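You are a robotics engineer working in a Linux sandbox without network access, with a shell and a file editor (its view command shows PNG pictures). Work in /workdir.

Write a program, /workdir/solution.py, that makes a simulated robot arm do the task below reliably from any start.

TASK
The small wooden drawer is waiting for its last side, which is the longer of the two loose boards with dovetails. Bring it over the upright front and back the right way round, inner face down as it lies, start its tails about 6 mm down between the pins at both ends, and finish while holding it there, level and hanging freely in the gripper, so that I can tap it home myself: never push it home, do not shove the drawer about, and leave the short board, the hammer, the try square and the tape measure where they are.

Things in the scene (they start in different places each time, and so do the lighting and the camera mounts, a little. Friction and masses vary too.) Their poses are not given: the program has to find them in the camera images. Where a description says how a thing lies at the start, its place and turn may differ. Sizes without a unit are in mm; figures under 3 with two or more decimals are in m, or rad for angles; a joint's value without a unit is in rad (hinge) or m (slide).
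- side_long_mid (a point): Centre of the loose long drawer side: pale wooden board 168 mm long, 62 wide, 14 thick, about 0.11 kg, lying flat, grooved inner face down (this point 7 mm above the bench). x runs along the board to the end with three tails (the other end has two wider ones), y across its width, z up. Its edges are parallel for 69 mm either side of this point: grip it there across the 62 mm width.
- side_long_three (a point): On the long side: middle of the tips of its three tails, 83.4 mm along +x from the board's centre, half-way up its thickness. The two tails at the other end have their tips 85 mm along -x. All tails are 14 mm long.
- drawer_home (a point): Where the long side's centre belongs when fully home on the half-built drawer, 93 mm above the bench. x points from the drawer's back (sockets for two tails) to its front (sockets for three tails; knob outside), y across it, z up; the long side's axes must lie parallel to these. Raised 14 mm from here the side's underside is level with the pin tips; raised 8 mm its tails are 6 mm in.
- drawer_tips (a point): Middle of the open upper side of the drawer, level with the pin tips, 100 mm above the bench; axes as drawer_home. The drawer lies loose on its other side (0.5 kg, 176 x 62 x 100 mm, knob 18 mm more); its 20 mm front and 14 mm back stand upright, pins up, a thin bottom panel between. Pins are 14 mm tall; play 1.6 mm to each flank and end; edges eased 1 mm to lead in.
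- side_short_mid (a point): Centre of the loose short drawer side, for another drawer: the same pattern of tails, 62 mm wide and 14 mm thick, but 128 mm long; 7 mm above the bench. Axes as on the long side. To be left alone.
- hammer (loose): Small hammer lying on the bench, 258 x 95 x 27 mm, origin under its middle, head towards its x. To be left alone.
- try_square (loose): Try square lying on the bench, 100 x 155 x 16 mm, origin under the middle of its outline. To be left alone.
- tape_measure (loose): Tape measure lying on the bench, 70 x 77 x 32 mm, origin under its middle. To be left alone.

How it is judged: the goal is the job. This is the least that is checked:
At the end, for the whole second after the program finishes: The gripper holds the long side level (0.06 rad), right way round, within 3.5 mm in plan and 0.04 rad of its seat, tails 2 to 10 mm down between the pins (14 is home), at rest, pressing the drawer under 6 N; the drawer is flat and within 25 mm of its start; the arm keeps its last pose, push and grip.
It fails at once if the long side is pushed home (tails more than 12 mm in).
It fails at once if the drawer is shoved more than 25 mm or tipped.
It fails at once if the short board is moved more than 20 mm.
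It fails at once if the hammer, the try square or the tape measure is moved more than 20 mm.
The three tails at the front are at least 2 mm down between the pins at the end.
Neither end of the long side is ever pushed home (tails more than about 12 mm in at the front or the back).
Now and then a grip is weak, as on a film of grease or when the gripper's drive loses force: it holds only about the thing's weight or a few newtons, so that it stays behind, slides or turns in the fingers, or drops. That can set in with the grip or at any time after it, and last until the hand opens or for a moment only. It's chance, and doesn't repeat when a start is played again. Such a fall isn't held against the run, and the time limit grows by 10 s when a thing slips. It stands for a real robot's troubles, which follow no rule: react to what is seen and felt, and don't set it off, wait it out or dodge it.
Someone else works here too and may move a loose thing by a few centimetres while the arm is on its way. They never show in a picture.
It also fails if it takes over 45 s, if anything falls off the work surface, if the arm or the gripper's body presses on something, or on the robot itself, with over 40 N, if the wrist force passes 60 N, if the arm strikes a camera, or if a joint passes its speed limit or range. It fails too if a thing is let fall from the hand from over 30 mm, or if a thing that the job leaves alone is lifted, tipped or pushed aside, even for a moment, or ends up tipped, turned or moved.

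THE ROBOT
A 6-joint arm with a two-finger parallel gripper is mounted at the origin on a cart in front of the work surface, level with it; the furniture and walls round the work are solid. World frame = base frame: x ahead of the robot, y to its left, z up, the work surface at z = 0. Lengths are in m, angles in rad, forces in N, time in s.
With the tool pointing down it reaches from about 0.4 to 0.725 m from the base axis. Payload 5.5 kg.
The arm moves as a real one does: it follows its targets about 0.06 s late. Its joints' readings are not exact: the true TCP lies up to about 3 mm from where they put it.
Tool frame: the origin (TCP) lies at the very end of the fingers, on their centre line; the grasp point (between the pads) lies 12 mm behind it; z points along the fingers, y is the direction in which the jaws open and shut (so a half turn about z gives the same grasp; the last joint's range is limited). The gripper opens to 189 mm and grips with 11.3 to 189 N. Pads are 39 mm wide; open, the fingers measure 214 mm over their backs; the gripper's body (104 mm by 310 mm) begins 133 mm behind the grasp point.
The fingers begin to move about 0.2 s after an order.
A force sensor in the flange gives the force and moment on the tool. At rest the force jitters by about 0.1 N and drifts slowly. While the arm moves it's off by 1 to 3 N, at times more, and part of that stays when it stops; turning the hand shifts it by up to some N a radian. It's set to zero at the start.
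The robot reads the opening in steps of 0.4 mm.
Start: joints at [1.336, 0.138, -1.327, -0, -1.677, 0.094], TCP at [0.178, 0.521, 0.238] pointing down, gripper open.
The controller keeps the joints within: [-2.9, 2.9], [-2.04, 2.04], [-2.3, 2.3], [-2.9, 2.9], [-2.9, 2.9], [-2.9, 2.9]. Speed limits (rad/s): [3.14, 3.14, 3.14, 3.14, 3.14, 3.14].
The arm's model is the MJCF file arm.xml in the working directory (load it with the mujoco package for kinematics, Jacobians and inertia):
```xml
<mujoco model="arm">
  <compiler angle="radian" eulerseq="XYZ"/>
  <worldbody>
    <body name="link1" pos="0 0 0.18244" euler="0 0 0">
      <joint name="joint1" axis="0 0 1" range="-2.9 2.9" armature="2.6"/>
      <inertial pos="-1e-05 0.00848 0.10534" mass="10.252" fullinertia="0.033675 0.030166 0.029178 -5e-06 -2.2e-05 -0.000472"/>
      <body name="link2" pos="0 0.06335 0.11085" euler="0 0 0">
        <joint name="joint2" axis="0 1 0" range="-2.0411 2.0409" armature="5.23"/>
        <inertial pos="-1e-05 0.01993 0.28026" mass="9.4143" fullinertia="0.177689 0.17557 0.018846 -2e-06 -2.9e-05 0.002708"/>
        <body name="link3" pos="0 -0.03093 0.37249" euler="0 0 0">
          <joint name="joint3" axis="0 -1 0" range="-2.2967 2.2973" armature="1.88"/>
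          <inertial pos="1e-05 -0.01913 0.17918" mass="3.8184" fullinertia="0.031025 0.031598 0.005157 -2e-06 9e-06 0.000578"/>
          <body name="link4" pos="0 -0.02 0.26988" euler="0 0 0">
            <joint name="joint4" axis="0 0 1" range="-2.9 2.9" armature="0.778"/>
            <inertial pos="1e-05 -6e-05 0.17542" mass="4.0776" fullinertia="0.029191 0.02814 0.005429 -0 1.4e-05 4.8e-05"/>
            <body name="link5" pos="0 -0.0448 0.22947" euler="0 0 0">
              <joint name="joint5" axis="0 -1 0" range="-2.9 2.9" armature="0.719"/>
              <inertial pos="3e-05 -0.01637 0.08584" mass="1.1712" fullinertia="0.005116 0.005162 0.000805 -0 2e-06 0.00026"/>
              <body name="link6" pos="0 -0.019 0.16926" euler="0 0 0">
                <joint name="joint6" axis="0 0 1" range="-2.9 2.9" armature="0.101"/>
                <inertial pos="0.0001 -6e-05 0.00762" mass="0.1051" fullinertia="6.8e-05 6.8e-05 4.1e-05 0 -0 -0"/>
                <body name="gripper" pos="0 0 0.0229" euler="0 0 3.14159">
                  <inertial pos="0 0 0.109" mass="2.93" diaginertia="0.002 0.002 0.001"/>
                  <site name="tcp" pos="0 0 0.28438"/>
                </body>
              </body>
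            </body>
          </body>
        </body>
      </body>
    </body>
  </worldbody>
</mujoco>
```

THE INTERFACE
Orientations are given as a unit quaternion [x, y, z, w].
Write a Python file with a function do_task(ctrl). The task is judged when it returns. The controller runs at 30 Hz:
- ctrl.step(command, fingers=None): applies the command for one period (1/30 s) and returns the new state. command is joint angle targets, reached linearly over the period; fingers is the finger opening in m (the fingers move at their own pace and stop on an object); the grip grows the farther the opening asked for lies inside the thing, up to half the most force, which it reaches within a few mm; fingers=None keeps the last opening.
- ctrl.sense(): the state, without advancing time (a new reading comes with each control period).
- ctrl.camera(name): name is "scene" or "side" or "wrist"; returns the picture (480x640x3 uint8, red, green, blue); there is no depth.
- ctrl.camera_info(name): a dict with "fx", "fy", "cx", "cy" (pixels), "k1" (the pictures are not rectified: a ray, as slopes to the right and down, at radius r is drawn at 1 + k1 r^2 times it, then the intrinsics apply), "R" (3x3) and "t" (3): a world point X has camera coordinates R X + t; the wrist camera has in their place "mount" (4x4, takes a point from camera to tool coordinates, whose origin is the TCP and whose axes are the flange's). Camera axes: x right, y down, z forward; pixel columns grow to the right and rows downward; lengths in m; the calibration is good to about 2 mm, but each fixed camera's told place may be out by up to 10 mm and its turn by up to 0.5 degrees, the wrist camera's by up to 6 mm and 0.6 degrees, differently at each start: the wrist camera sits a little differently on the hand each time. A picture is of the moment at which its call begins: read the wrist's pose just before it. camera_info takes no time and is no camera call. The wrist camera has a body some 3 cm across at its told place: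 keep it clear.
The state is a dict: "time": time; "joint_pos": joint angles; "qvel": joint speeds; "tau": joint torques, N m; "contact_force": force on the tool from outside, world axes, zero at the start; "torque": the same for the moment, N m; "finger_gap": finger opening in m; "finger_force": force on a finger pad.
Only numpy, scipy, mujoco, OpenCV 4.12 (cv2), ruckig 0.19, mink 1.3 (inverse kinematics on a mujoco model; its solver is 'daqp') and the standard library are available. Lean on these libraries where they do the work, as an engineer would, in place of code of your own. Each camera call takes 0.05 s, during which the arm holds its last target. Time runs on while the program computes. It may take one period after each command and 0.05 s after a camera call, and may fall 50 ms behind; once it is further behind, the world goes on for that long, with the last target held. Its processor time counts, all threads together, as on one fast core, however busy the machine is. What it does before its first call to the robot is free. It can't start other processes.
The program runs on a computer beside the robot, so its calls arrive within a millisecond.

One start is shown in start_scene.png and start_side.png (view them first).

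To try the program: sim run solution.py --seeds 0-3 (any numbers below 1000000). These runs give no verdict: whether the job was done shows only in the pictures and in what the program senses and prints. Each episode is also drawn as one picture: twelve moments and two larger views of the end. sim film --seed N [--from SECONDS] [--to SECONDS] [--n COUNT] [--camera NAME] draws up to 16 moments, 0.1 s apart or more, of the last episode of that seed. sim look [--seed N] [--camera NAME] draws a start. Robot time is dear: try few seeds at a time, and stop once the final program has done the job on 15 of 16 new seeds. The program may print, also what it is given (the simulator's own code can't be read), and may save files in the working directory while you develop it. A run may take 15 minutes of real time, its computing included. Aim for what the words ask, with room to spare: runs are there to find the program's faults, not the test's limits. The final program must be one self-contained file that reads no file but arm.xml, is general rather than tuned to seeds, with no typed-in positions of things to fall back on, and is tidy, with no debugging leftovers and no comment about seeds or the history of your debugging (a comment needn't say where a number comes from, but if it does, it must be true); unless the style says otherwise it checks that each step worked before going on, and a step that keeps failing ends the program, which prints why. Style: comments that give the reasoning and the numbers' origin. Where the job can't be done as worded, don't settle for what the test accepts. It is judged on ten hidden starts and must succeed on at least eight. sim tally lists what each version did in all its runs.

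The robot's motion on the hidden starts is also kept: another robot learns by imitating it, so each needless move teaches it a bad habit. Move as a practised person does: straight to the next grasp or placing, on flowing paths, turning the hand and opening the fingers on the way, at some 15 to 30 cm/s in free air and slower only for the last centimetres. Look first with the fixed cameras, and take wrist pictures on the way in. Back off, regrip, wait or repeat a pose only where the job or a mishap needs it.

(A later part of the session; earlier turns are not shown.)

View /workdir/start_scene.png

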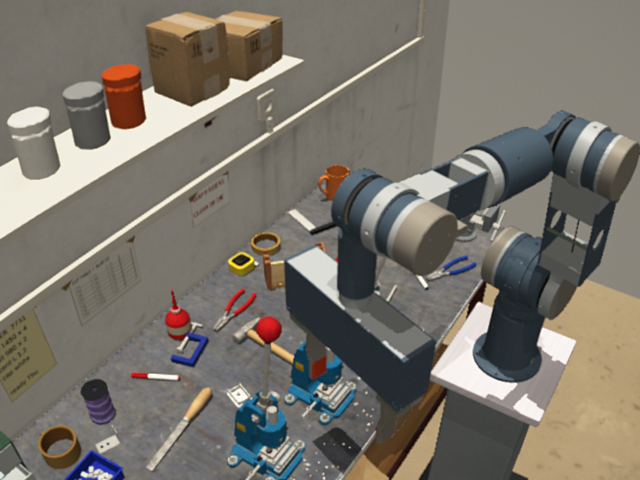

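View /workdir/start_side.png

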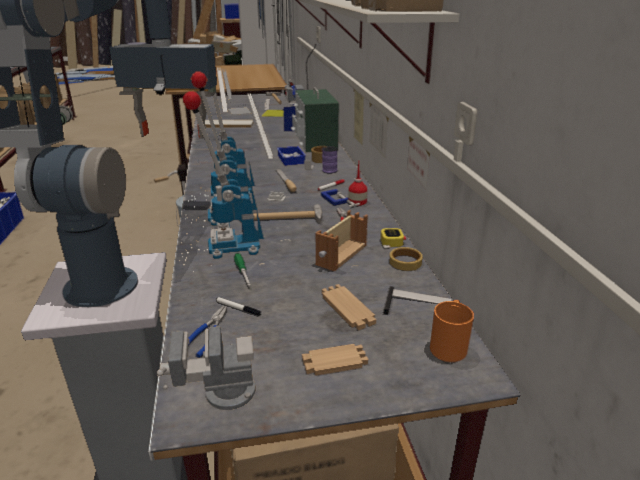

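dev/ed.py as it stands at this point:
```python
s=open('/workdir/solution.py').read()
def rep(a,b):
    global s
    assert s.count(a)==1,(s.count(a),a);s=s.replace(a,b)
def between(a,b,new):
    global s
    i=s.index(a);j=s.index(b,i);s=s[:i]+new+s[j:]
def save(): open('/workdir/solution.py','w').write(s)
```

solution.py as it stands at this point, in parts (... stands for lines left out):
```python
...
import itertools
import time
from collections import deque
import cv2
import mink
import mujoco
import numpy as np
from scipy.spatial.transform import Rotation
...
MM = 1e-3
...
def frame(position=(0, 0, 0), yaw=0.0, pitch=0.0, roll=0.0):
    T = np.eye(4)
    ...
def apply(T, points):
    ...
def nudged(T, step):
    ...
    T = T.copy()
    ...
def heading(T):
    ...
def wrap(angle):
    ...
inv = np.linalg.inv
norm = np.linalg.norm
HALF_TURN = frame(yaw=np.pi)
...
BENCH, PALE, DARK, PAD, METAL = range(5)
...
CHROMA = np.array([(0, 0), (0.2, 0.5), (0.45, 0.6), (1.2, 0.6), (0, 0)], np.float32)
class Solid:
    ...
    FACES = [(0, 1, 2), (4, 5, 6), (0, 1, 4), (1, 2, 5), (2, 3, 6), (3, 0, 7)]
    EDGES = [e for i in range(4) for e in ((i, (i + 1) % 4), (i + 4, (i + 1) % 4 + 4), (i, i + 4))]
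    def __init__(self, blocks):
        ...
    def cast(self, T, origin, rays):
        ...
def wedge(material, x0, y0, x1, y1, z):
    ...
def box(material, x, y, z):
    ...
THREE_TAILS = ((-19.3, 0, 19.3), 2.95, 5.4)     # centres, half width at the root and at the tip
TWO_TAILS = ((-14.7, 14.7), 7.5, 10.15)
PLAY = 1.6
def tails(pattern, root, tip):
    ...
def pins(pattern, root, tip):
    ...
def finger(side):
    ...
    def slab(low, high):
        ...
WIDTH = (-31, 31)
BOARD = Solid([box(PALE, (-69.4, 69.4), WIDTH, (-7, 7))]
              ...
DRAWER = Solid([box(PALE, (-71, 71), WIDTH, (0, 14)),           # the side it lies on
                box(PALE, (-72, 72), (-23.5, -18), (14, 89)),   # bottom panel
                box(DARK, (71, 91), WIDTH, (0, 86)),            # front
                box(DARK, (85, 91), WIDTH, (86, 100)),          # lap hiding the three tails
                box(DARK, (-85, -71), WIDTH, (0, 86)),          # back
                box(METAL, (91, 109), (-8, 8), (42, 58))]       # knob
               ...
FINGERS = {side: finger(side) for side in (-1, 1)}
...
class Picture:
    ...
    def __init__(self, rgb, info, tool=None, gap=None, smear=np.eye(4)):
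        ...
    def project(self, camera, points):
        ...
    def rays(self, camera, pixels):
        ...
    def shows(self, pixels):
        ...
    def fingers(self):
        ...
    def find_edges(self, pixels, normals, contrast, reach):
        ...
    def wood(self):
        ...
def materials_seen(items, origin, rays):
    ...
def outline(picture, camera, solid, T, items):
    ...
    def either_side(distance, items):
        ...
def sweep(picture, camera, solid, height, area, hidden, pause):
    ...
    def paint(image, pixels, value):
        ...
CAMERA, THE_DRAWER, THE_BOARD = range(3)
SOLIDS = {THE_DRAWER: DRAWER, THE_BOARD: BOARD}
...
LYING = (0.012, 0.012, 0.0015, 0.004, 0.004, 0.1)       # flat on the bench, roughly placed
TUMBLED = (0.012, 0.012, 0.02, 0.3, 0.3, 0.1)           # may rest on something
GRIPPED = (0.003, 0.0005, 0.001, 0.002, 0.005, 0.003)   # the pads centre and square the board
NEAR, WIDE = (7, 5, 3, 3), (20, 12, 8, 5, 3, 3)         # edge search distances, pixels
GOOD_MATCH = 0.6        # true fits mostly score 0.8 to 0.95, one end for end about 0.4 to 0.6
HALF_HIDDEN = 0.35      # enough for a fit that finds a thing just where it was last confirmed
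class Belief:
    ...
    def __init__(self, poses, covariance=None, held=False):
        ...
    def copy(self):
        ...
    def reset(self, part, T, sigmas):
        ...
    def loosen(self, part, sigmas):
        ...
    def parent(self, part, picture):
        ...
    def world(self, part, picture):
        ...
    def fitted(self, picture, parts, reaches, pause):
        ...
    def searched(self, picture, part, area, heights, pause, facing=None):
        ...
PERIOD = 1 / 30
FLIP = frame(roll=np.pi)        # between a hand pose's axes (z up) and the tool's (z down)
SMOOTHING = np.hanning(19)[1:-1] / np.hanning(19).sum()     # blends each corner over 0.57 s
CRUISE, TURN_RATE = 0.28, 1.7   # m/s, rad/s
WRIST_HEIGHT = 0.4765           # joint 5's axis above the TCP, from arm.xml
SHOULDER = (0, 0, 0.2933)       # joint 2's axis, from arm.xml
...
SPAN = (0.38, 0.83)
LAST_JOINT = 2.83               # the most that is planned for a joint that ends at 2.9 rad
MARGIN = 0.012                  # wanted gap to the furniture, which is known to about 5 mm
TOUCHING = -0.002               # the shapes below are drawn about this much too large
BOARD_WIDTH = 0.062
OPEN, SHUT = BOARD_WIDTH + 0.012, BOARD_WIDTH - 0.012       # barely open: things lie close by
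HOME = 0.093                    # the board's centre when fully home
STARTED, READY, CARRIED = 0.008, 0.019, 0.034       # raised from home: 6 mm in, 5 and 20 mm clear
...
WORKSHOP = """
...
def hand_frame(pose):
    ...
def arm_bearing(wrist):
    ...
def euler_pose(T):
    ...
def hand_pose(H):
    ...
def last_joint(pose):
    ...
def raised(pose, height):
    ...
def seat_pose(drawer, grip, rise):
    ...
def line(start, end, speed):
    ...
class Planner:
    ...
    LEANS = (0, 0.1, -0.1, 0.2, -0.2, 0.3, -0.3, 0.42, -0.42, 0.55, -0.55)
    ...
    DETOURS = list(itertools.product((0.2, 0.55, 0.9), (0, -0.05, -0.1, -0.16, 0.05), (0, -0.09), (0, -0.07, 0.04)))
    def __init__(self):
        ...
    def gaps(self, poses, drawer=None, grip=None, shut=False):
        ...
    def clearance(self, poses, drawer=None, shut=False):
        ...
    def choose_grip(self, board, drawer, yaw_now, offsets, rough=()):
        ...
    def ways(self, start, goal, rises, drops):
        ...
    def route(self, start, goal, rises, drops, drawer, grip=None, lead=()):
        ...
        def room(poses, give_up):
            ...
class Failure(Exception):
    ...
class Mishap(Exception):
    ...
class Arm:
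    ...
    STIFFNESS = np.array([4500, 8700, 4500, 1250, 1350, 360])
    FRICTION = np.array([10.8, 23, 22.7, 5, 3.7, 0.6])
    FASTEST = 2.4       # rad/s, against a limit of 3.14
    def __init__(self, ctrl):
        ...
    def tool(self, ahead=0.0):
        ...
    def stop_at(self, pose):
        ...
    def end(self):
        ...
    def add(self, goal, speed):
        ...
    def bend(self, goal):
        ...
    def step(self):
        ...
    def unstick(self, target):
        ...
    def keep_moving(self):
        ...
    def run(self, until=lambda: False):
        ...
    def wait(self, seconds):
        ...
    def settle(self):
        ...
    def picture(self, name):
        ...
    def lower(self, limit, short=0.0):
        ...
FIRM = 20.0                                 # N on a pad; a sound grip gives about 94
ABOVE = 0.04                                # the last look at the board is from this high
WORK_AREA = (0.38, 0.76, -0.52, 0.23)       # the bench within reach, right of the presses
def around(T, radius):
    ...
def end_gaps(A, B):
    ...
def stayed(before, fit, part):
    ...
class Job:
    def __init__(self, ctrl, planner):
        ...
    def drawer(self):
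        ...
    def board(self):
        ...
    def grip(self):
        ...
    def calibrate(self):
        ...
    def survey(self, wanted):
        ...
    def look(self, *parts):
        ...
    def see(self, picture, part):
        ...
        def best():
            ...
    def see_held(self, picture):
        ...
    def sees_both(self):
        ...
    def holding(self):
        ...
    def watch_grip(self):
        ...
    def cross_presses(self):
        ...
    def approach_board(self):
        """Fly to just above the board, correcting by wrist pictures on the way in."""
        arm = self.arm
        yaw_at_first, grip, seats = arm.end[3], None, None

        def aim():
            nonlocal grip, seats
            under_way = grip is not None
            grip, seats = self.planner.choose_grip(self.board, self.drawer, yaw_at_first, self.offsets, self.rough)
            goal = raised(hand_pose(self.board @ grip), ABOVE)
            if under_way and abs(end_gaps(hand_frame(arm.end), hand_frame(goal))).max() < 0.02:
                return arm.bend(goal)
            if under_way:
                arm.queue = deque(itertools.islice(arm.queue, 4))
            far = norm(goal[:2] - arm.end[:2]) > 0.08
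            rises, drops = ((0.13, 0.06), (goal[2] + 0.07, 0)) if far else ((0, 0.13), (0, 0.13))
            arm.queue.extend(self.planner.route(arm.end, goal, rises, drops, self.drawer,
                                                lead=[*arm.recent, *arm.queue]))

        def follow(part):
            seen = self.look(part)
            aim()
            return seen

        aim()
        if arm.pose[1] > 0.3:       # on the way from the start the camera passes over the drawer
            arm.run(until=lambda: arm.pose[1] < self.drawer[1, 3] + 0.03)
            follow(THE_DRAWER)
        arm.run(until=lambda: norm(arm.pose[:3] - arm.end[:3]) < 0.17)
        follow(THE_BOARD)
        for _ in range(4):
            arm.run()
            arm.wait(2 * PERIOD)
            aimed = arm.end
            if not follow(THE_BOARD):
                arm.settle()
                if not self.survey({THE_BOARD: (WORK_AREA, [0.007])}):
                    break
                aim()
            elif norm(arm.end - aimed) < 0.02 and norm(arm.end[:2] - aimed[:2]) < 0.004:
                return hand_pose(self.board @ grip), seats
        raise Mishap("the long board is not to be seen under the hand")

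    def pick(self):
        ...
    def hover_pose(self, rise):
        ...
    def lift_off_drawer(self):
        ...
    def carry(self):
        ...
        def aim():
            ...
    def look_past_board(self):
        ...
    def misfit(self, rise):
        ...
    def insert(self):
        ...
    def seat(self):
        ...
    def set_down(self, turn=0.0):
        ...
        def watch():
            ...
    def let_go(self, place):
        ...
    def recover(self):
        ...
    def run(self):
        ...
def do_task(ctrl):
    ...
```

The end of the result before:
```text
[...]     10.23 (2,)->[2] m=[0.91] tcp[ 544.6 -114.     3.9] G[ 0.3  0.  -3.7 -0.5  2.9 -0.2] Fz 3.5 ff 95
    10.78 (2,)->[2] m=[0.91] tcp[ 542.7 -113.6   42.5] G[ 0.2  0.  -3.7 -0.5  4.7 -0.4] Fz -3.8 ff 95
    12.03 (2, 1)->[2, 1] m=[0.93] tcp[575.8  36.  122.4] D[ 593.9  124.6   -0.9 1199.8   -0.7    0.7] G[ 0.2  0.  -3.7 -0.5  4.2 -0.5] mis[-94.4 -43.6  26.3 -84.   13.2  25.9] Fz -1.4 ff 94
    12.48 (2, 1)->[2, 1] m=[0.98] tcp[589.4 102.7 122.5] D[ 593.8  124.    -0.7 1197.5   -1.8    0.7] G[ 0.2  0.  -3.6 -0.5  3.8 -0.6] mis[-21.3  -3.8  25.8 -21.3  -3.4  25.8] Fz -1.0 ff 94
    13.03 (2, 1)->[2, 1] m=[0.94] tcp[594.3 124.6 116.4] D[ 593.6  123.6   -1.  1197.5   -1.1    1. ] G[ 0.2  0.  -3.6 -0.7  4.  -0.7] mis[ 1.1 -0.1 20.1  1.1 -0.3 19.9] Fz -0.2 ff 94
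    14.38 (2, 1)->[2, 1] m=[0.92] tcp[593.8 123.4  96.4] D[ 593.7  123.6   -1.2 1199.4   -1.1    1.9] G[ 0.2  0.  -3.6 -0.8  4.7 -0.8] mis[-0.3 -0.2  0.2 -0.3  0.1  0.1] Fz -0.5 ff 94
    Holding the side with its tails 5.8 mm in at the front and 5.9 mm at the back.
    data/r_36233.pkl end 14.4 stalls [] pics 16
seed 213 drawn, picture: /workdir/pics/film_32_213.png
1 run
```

```bash
cd /workdir; awk 'length>120{print FILENAME": "FNR": "length}' solution.py; python -m pyflakes solution.py 2>&1 | head; python - <<'E'
import ast,re
s=open('solution.py').read()
t=ast.parse(s);names=set()
for n in ast.walk(t):
    if isinstance(n,(ast.FunctionDef,ast.ClassDef)):names.add(n.name)
    if isinstance(n,ast.Name) and isinstance(n.ctx,ast.Store):names.add(n.id)
    if isinstance(n,ast.Attribute) and isinstance(n.ctx,ast.Store):names.add(n.attr)
print([n for n in names if len(re.findall(r'\b'+n+r'\b',s))<2])
E
sed -n '/^class Planner/,/^# ----.* arm/p' solution.py; grep -n -i "seed\|debug\|TODO" solution.py
```

```text
['do_task']
class Planner:
    """Chooses grips and paths that keep clear of the furniture and the drawer."""

    LEANS = (0, 0.1, -0.1, 0.2, -0.2, 0.3, -0.3, 0.42, -0.42, 0.55, -0.55)
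    # Detours of a path's middle waypoint: how far along it lies, and its shift.
    DETOURS = list(itertools.product((0.2, 0.55, 0.9), (0, -0.05, -0.1, -0.16, 0.05), (0, -0.09), (0, -0.07, 0.04)))

    def __init__(self):
        self.model = mujoco.MjModel.from_xml_string(WORKSHOP)
        self.data = mujoco.MjData(self.model)
        self.pause = lambda: None

    def gaps(self, poses, drawer=None, grip=None, shut=False):
        """Yields (pose, pair of shapes, gap) wherever a gap is under 15 mm, with the drawer
        standing and the board held if they are given. The ends of the arm's span count as shapes."""
        model, data, poses = self.model, self.data, np.atleast_2d(poses)
        half_opening = (BOARD_WIDTH if shut or grip is not None else OPEN) / 2
        model.geom("fingertips").size[1] = half_opening + 0.014
        model.geom("fingers").size[1] = half_opening + 0.031
        turns = Rotation.from_euler("ZYX", poses[:, 3:])
        bearing = arm_bearing(poses[:, :3] + WRIST_HEIGHT * turns.apply((0, 0, 1)))
        forearm = turns.apply(np.c_[np.cos(bearing), np.sin(bearing), 0 * bearing], inverse=True)
        board = frame((0, 0, -9)) if grip is None else inv(grip)
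        states = np.c_[poses[:, :3], turns.as_quat(scalar_first=True), np.arctan2(forearm[:, 1], forearm[:, 0]),
                       poses[:, :3] + turns.apply(board[:3, 3]),
                       (turns * Rotation.from_matrix(board[:3, :3])).as_quat(scalar_first=True)]
        drawer = frame((0, 0, -5)) if drawer is None else drawer
        data.mocap_pos[0] = drawer[:3, 3]
        mujoco.mju_mat2Quat(data.mocap_quat[0], drawer[:3, :3].ravel())
        for pose, state in zip(poses, states):
            data.qpos[:] = state
            mujoco.mj_kinematics(model, data)
            span = norm(data.site_xpos[0] - SHOULDER)
            spare = min(span - SPAN[0], SPAN[1] - span)
            if spare < 0.015:
                yield pose, "span", spare
            mujoco.mj_collision(model, data)
            for pair, rough in {tuple(p): d for p, d in zip(data.contact.geom, data.contact.dist)}.items():
                # The exact query answers 0 when it fails, as it can on parallel faces.
                yield pose, pair, mujoco.mj_geomDistance(model, data, *pair, 0.015, None) or abs(rough)

    def clearance(self, poses, drawer=None, shut=False):
        return min((gap for _, _, gap in self.gaps(poses, drawer, shut=shut)), default=MARGIN)

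    def choose_grip(self, board, drawer, yaw_now, offsets, rough=()):
        """The hand in board axes: upright, at the first of the `offsets` along the board and with
        the least turning, if there is room.

        Leaning the hand along the board moves the wrist out from under the shelf, or the body
        away from a lever, while the board stays level. Also tells whether the last joint can
        turn far enough to seat the board with this grip. The `rough` parts may still be 10 mm
        out, and get the benefit of that doubt."""
        best, least = None, np.inf
        for offset, lean, turn in itertools.product(offsets, self.LEANS, (0, np.pi)):
            # Costs are in radians of turning; leaning and the other offsets are second choices.
            cost = 20 * abs(lean) + 5 * (offset != offsets[0])
            if cost >= least:
                continue
            # The fingertips' lowest corner stays 3 mm above the board's underside, and the part
            # of the pads that touches stays where the offset says.
            tips = frame((-0.025 * lean, 0, -0.004 + 0.0195 * abs(np.sin(lean))), pitch=lean)
            grip = frame((offset, 0, 0), turn) @ tips
            pick, seat = hand_pose(board @ grip), seat_pose(drawer, grip, STARTED)
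            # A board that has fallen on the drawer has to be gripped right beside it.
            gaps = {THE_BOARD: self.clearance([pick, raised(pick, 0.05)], drawer if board[2, 3] < 0.05 else None),
                    THE_DRAWER: self.clearance([seat, raised(seat, CARRIED - STARTED)], shut=True)}
            clear = all(gap + 0.01 * (part in rough) > TOUCHING for part, gap in gaps.items())
            seats, lack = abs(last_joint(seat)) < LAST_JOINT, max(0, MARGIN - min(gaps.values())) / MM
            cost += abs(pick[3] - yaw_now) + abs(seat[3] - pick[3]) + 0.3 * lack + 0.1 * lack ** 2 + 25 * (not seats)
            if clear and abs(last_joint(pick)) < LAST_JOINT and cost < least:
                best, least = (grip, seats), cost
            self.pause()
        if best is None:
            raise Failure("no grip leaves the arm room at both the board and the drawer")
        return best

    def ways(self, start, goal, rises, drops):
        """Yields (gap that makes it needless, waypoints), short ways first: those with one plain
        detour, then for the tightest corners some with two waypoints placed at random."""
        plain, wild, random = [], [], np.random.default_rng(0)
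        for (i, rise), (j, drop) in itertools.product(enumerate(rises), enumerate(drops)):
            up, over = raised(start, max(0, rise - start[2])), raised(goal, max(0, drop - goal[2]))
            for share, *shift in self.DETOURS:
                via = up[:3] + share * (over - up)[:3] + shift
                if via[2] > 0.05 and (any(shift) or share == 0.55):
                    cost = norm(via - up[:3]) + norm(over[:3] - via) + 0.2 * norm(shift) + 0.05 * (i + j)
                    plain.append((cost, up, via, over))
            wild.append((up, over))
        for _, up, via, over in sorted(plain, key=lambda way: way[0]):
            if over[2] == goal[2]:      # a level arrival ends its turn early too, for sharp pictures
                over = over + np.r_[via - over[:3], 0, 0, 0] * min(0.6, 0.05 / (norm(via - over[:3]) + 1e-9))
            share = norm(via - up[:3]) / (norm(via - up[:3]) + norm(over[:3] - via) + 1e-9)
            yield MARGIN, [up, np.r_[via, start[3:] + share * (goal - start)[3:]], over]
        for (up, over), spread in zip(itertools.cycle(wild), np.linspace(0.03, 0.09, 600)):
            along, turned = np.sort(random.random((2, 2, 1)), axis=1)
            vias = up + np.c_[along * (over - up)[:3], turned * (over - up)[3:]]
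            vias[:, :3] += random.normal(0, (spread, spread, spread / 3), (2, 3))
            if vias[:, 2].min() > 0.04:
                yield MARGIN / 2, [up, *vias, over]

    def route(self, start, goal, rises, drops, drawer, grip=None, lead=()):
        """The shortest clear path that leaves upwards to one of the heights `rises` and comes
        down from one of `drops`, turning on the way. `lead` are the poses that come just before."""
        tight = [(pose, pair, MARGIN + 0.001 - gap) for pose, pair, gap in self.gaps([start, goal], drawer, grip)]

        def room(poses, give_up):
            """The least gap on the way. A gap that is tight at an end is excused near that end."""
            least = MARGIN
            for pose, pair, gap in self.gaps(poses, drawer, grip):
                excuses = [lack * np.clip(2 - norm(pose[:2] - end[:2]) / 0.02, 0, 1)
                           for end, end_pair, lack in tight if end_pair == pair]
                least = min(least, gap + max([0, *excuses]))
                if least <= give_up:
                    break
            return least

        best, best_gap = None, 0.003
        before = np.vstack([[start] * len(SMOOTHING), *lead])[-len(SMOOTHING):]
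        for enough, waypoints in self.ways(start, goal, rises, drops):
            if best_gap >= enough:
                break
            speeds = [0.22] + [CRUISE] * (len(waypoints) - 1) + [0.16]
            legs = zip([start, *waypoints], [*waypoints, goal], speeds)
            path = np.vstack([line(a, b, speed) for a, b, speed in legs if norm(b - a) > 1e-4] or [goal])
            padded = np.vstack([before, path, [goal] * len(SMOOTHING)])
            smooth = np.lib.stride_tricks.sliding_window_view(padded, len(SMOOTHING), axis=0)[::2] @ SMOOTHING
            gap = room(smooth, best_gap)
            if gap > best_gap:
                best, best_gap = path, gap
            self.pause()
        if best is None:
            raise Failure("there is no clear way past the furniture")
        return best


# ------------------------------------------------------------------------ arm
```

```bash
cd /workdir/dev; python - <<'E'
from ed import *
rep("yaw_at_first, grip, seats = arm.end[3], None, None","grip = seats = None")
rep("self.drawer, yaw_at_first,","self.drawer, arm.pose[3],")
rep('''        """Yields (gap that makes it needless, waypoints), short ways first: those with one plain
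        detour, then for the tightest corners some with two waypoints placed at random."""''','''        """Yields candidate waypoints, short ways first: those with one plain detour, then for the
        tightest corners some with two points placed at random. Each comes after the gap which,
        once found, makes it not worth trying."""''')
save()
E
cd ..; for s in 1000-1001 1002-1003 1004-1005 1006-1007; do sim run solution.py --seeds $s > f$s.txt 2>&1 & done; wait; cat f100[0246]-*.txt
```

```text
seed 1000: ran (13.18 s)
  peaks (forces smoothed over 0.04 s; joint_speed as a share of its limit): {'wrist_N': 8.39, 'joint_speed': 0.67}; upsets: ['side_long was moved 30 mm at 4.3 s']
  printed:
    Holding the side with its tails 5.8 mm in at the front and 5.9 mm at the back.
seed 1001: ran (12.3 s)
  peaks (forces smoothed over 0.04 s; joint_speed as a share of its limit): {'wrist_N': 8.52, 'joint_speed': 0.38}; upsets: ['side_long was moved 31 mm at 4.4 s']
  printed:
    Holding the side with its tails 5.8 mm in at the front and 5.8 mm at the back.
seed 1000 drawn, picture: /workdir/pics/film_39_1000.png
seed 1001 drawn, picture: /workdir/pics/film_39_1001.png
2 run
seed 1002: ran (19.53 s)
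  peaks (forces smoothed over 0.04 s; joint_speed as a share of its limit): {'wrist_N': 8.43, 'joint_speed': 0.63}
  printed:
    7.1 s: the board has left the fingers
    10.3 s: the board has left the fingers
    Holding the side with its tails 6.4 mm in at the front and 6.3 mm at the back.
seed 1003: ran (12.02 s)
  peaks (forces smoothed over 0.04 s; joint_speed as a share of its limit): {'wrist_N': 8.85, 'joint_speed': 0.38}; upsets: ['side_long was moved 34 mm at 4.3 s']
  printed:
    Holding the side with its tails 5.9 mm in at the front and 6.0 mm at the back.
seed 1002 drawn, picture: /workdir/pics/film_40_1002.png
seed 1003 drawn, picture: /workdir/pics/film_40_1003.png
2 run
seed 1004: ran (10.98 s)
  peaks (forces smoothed over 0.04 s; joint_speed as a share of its limit): {'wrist_N': 8.6, 'joint_speed': 0.38}; upsets: ['side_long was moved 32 mm at 4.1 s']
  printed:
    Holding the side with its tails 6.2 mm in at the front and 6.4 mm at the back.
seed 1005: ran (12.9 s)
  peaks (forces smoothed over 0.04 s; joint_speed as a share of its limit): {'wrist_N': 8.38, 'joint_speed': 0.68}
  printed:
    Holding the side with its tails 5.9 mm in at the front and 5.9 mm at the back.
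seed 1004 drawn, picture: /workdir/pics/film_37_1004.png
seed 1005 drawn, picture: /workdir/pics/film_37_1005.png
2 run
seed 1006: ran (12.08 s)
  peaks (forces smoothed over 0.04 s; joint_speed as a share of its limit): {'wrist_N': 8.49, 'joint_speed': 0.42}; upsets: ['side_long was moved 27 mm at 4.6 s']
  printed:
    Holding the side with its tails 5.6 mm in at the front and 5.7 mm at the back.
seed 1007: ran (12.18 s)
  peaks (forces smoothed over 0.04 s; joint_speed as a share of its limit): {'wrist_N': 8.66, 'joint_speed': 0.38}; upsets: ['side_long was moved 19 mm at 4.1 s']
  printed:
    Holding the side with its tails 5.7 mm in at the front and 5.8 mm at the back.
seed 1006 drawn, picture: /workdir/pics/film_35_1006.png
seed 1007 drawn, picture: /workdir/pics/film_35_1007.png
2 run
```

View /workdir/pics/film_40_1002.png

```bash
cd /workdir; sim film --seed 1002 --from 6.2 --to 11.5 --n 16 --camera wrist; sim tally | tail -3
```

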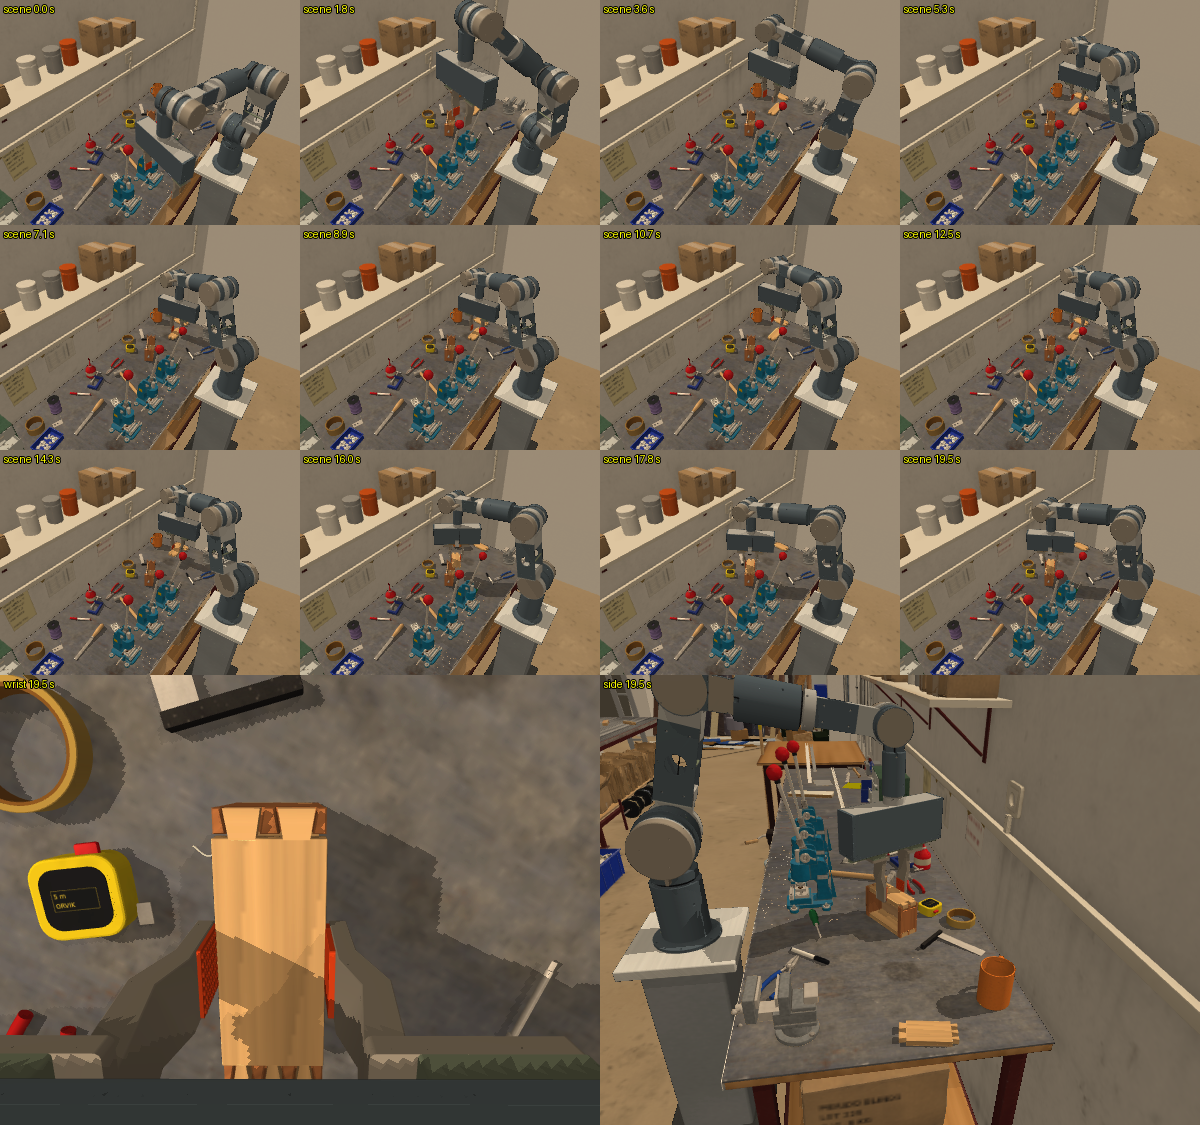

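```text
picture: /workdir/pics/part_3_1002.png
version 14, dev/run_213.py: 1 runs, on seeds 213; peak wrist force 8 N, highest fall 79 mm, largest shift of a thing to be left alone 0 mm
version 15, dev/run_202.py: 1 runs, on seeds 202; peak wrist force 9 N, highest fall 0 mm, largest shift of a thing to be left alone 0 mm
version 16, solution.py as it stands: 8 runs, on seeds 1000-1007; peak wrist force 9 N, highest fall 12 mm, largest shift of a thing to be left alone 0 mm
```

View /workdir/pics/part_3_1002.png

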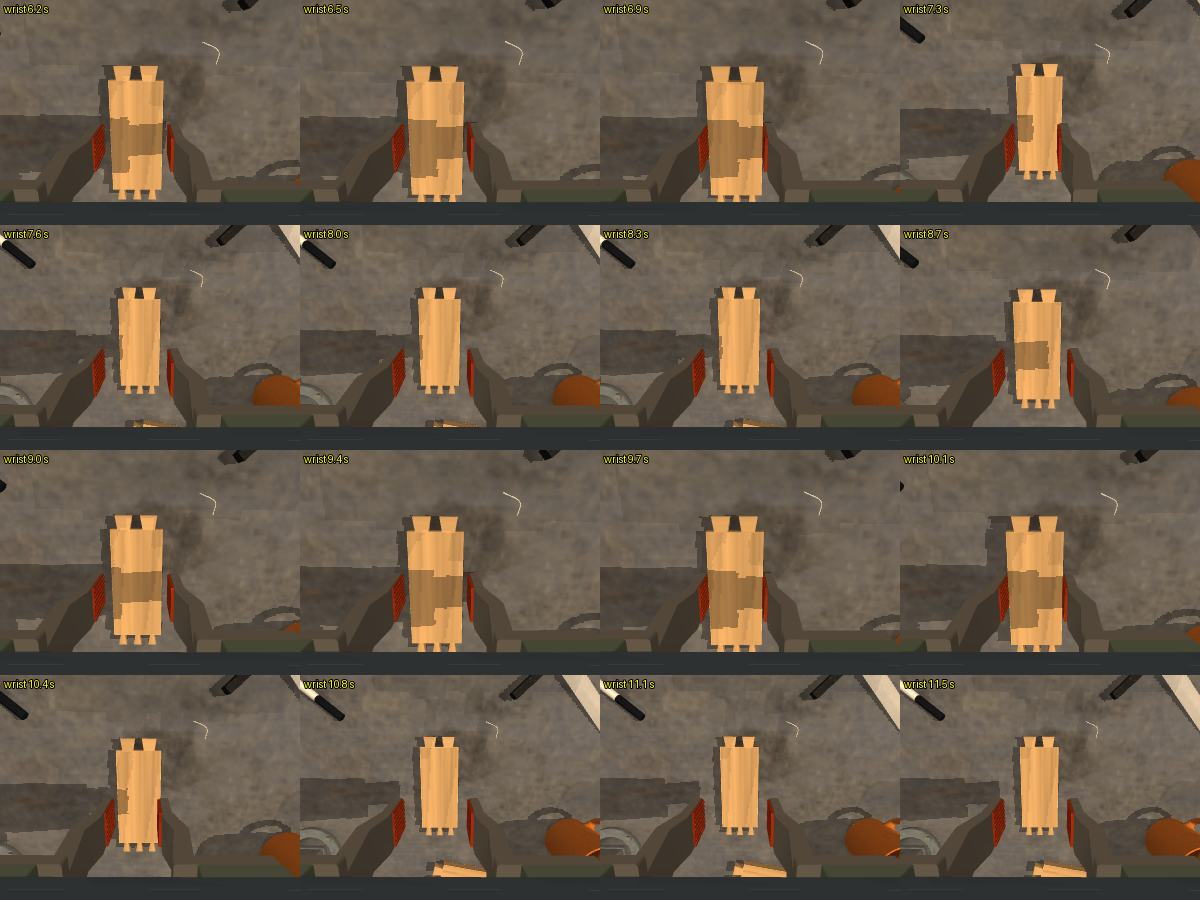

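```bash
cd /workdir; for s in 1008-1009 1010-1011 1012-1013 1014-1015; do sim run solution.py --seeds $s > g$s.txt 2>&1 & done; wait; cat g10*.txt; sim tally | tail -1
```

```text
seed 1008: ran (24.93 s)
  peaks (forces smoothed over 0.04 s; joint_speed as a share of its limit): {'wrist_N': 8.82, 'joint_speed': 0.65}; upsets: ['side_long was moved 19 mm at 4.2 s']
  printed:
    9.5 s: the board has slipped in the fingers
    16.2 s: the board has left the fingers
    Holding the side with its tails 5.8 mm in at the front and 5.9 mm at the back.
seed 1009: ran (12.22 s)
  peaks (forces smoothed over 0.04 s; joint_speed as a share of its limit): {'wrist_N': 8.83, 'joint_speed': 0.38}; upsets: ['side_long was moved 32 mm at 4.4 s']
  printed:
    Holding the side with its tails 6.0 mm in at the front and 5.9 mm at the back.
seed 1008 drawn, picture: /workdir/pics/film_44_1008.png
seed 1009 drawn, picture: /workdir/pics/film_44_1009.png
2 run
seed 1010: ran (12.9 s)
  peaks (forces smoothed over 0.04 s; joint_speed as a share of its limit): {'wrist_N': 8.41, 'joint_speed': 0.57}
  printed:
    Holding the side with its tails 5.6 mm in at the front and 5.5 mm at the back.
seed 1011: ran (12.45 s)
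  peaks (forces smoothed over 0.04 s; joint_speed as a share of its limit): {'wrist_N': 8.67, 'joint_speed': 0.38}; upsets: ['side_long was moved 32 mm at 4.4 s']
  printed:
    Holding the side with its tails 5.8 mm in at the front and 5.8 mm at the back.
seed 1010 drawn, picture: /workdir/pics/film_48_1010.png
seed 1011 drawn, picture: /workdir/pics/film_48_1011.png
2 run
seed 1012: ran (12.6 s)
  peaks (forces smoothed over 0.04 s; joint_speed as a share of its limit): {'wrist_N': 8.98, 'joint_speed': 0.51}
  printed:
    Holding the side with its tails 5.9 mm in at the front and 5.9 mm at the back.
seed 1013: ran (13.35 s)
  peaks (forces smoothed over 0.04 s; joint_speed as a share of its limit): {'wrist_N': 8.46, 'joint_speed': 0.63}; upsets: ['side_long was moved 30 mm at 4.5 s']
  printed:
    Holding the side with its tails 5.8 mm in at the front and 5.8 mm at the back.
seed 1012 drawn, picture: /workdir/pics/film_43_1012.png
seed 1013 drawn, picture: /workdir/pics/film_43_1013.png
2 run
seed 1014: ran (15.5 s)
  peaks (forces smoothed over 0.04 s; joint_speed as a share of its limit): {'wrist_N': 9.04, 'joint_speed': 0.48}
  printed:
    6.9 s: the board has left the fingers
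    Holding the side with its tails 6.0 mm in at the front and 6.0 mm at the back.
seed 1015: ran (11.62 s)
  peaks (forces smoothed over 0.04 s; joint_speed as a share of its limit): {'wrist_N': 8.54, 'joint_speed': 0.39}; upsets: ['side_long was moved 29 mm at 4.3 s']
  printed:
    Holding the side with its tails 5.9 mm in at the front and 5.9 mm at the back.
seed 1014 drawn, picture: /workdir/pics/film_47_1014.png
seed 1015 drawn, picture: /workdir/pics/film_47_1015.png
2 run
version 16, solution.py as it stands: 16 runs, on seeds 1000-1015; peak wrist force 9 N, highest fall 12 mm, largest shift of a thing to be left alone 0 mm
```

```bash
cd /workdir; python - <<'E'
import cv2,glob,numpy as np
W=[];S=[]
for s in range(1000,1016):
    im=cv2.imread(sorted(glob.glob(f'pics/film_*_{s}.png'))[-1]);w=im[675:,:600];sd=im[675:,600:]
    a=cv2.resize(w[60:420,170:380],None,fx=1.1,fy=1.1,interpolation=cv2.INTER_CUBIC);cv2.putText(a,str(s),(3,18),0,.6,(0,255,255),2);W.append(a)
    b=cv2.resize(sd[180:310,220:370],None,fx=3,fy=3,interpolation=cv2.INTER_CUBIC);cv2.putText(b,str(s),(3,18),0,.6,(0,255,255),2);S.append(b)
cv2.imwrite('m.png',np.vstack([np.hstack(W[:8]),np.hstack(W[8:])]))
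cv2.imwrite('m1.png',np.vstack([np.hstack(S[k:k+4]) for k in range(0,16,4)]))
E
sim film --seed 1008 --from 7 --to 17 --n 16 --camera wrist
```

View /workdir/m.png

View /workdir/m1.png

```text
picture: /workdir/pics/part_4_1008.png
```

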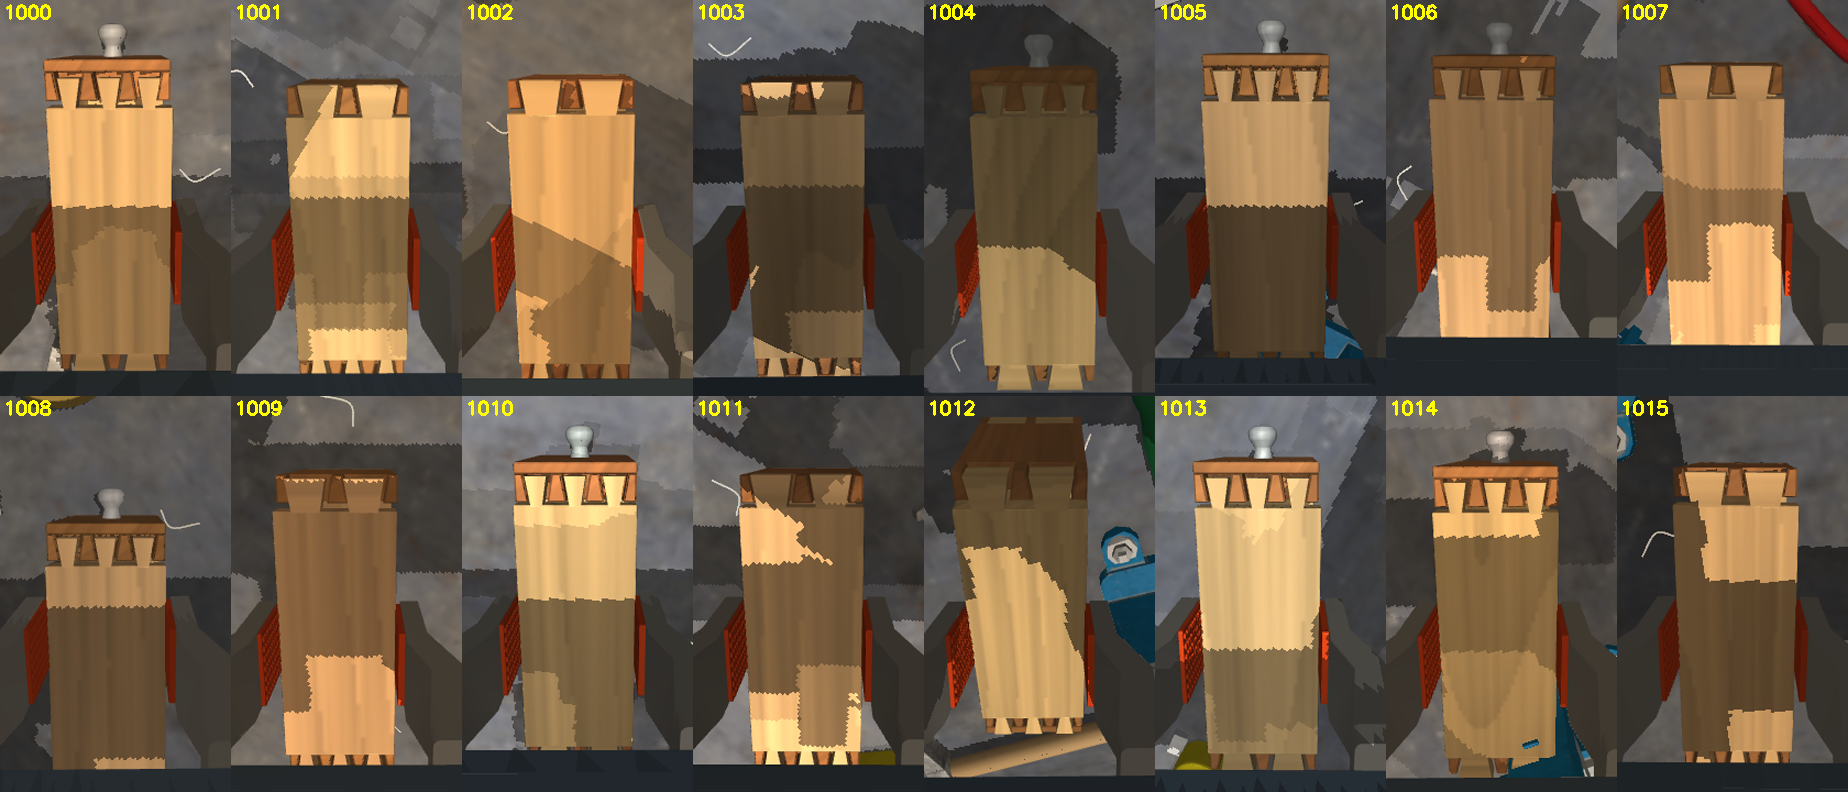

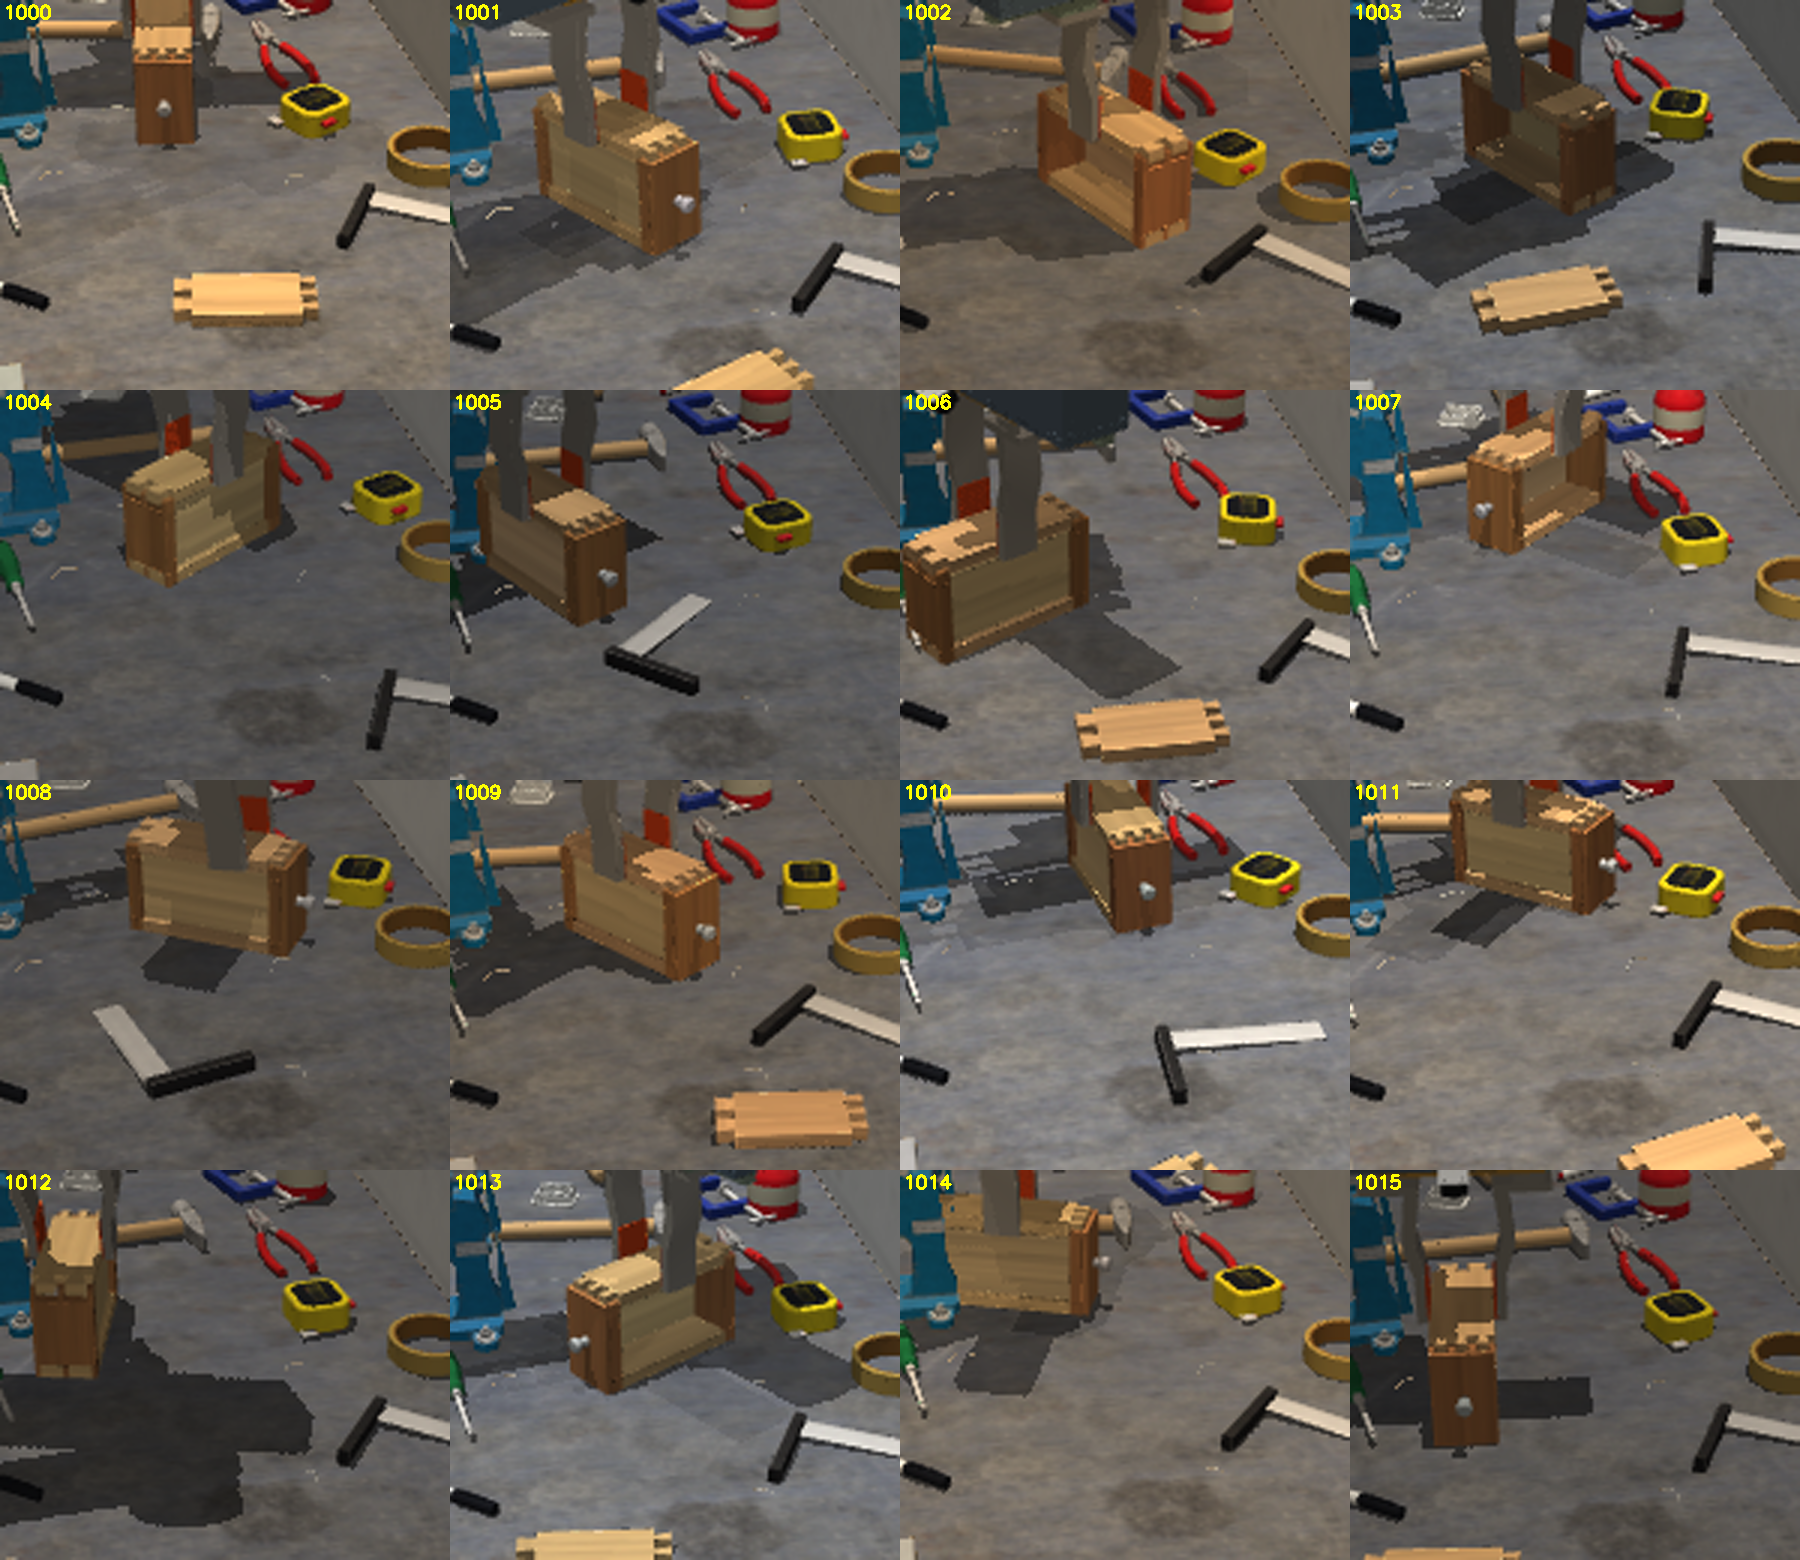

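View /workdir/pics/part_4_1008.png

```bash
cd /workdir; sim tally | tail -9; awk 'length>120' solution.py | wc -l; grep -n "open(\|pickle\|from_xml_path" solution.py
```

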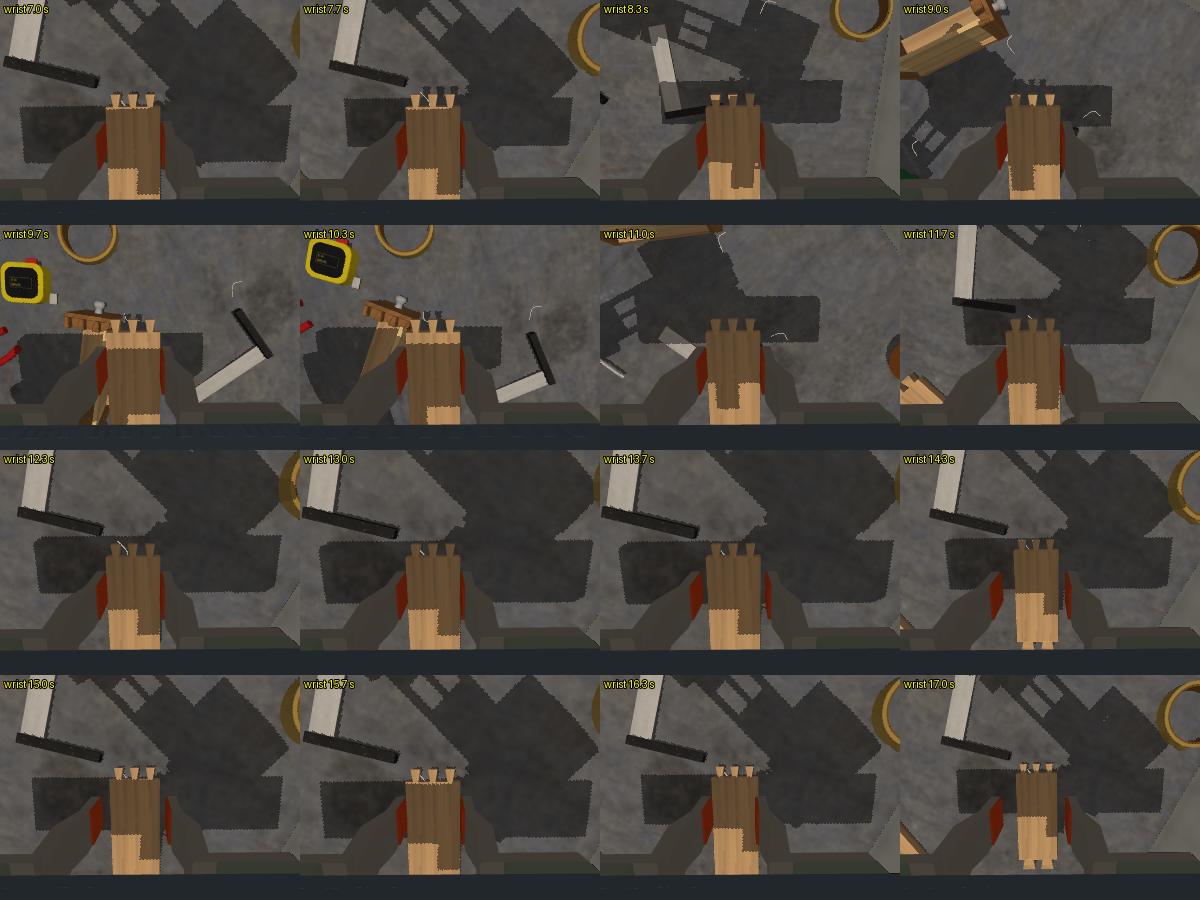

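```text
version 8, dev/run_3.py: 1 runs, on seeds 3; peak wrist force 18 N, highest fall 80 mm, largest shift of a thing to be left alone 2 mm
version 9, dev/run_5.py: 1 runs, on seeds 5; peak wrist force 8 N, highest fall 6 mm, largest shift of a thing to be left alone 2 mm
version 10, dev/run_232.py: 4 runs, on seeds 222,232,255,271; peak wrist force 22 N, highest fall 0 mm, largest shift of a thing to be left alone 0 mm
version 11, dev/run_216.py: 4 runs, on seeds 216,222,232,271; peak wrist force 11 N, highest fall 0 mm, largest shift of a thing to be left alone 0 mm
version 12, dev/run_242.py: 4 runs, on seeds 216,242,271,284; peak wrist force 12 N, highest fall 0 mm, largest shift of a thing to be left alone 1 mm
version 13, dev/run_201.py: 1 runs, on seeds 201; peak wrist force 8 N, highest fall 0 mm, largest shift of a thing to be left alone 0 mm
version 14, dev/run_213.py: 1 runs, on seeds 213; peak wrist force 8 N, highest fall 79 mm, largest shift of a thing to be left alone 0 mm
version 15, dev/run_202.py: 1 runs, on seeds 202; peak wrist force 9 N, highest fall 0 mm, largest shift of a thing to be left alone 0 mm
version 16, solution.py as it stands: 16 runs, on seeds 1000-1015; peak wrist force 9 N, highest fall 12 mm, largest shift of a thing to be left alone 0 mm
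0
707:        model = mujoco.MjModel.from_xml_path("arm.xml")
```

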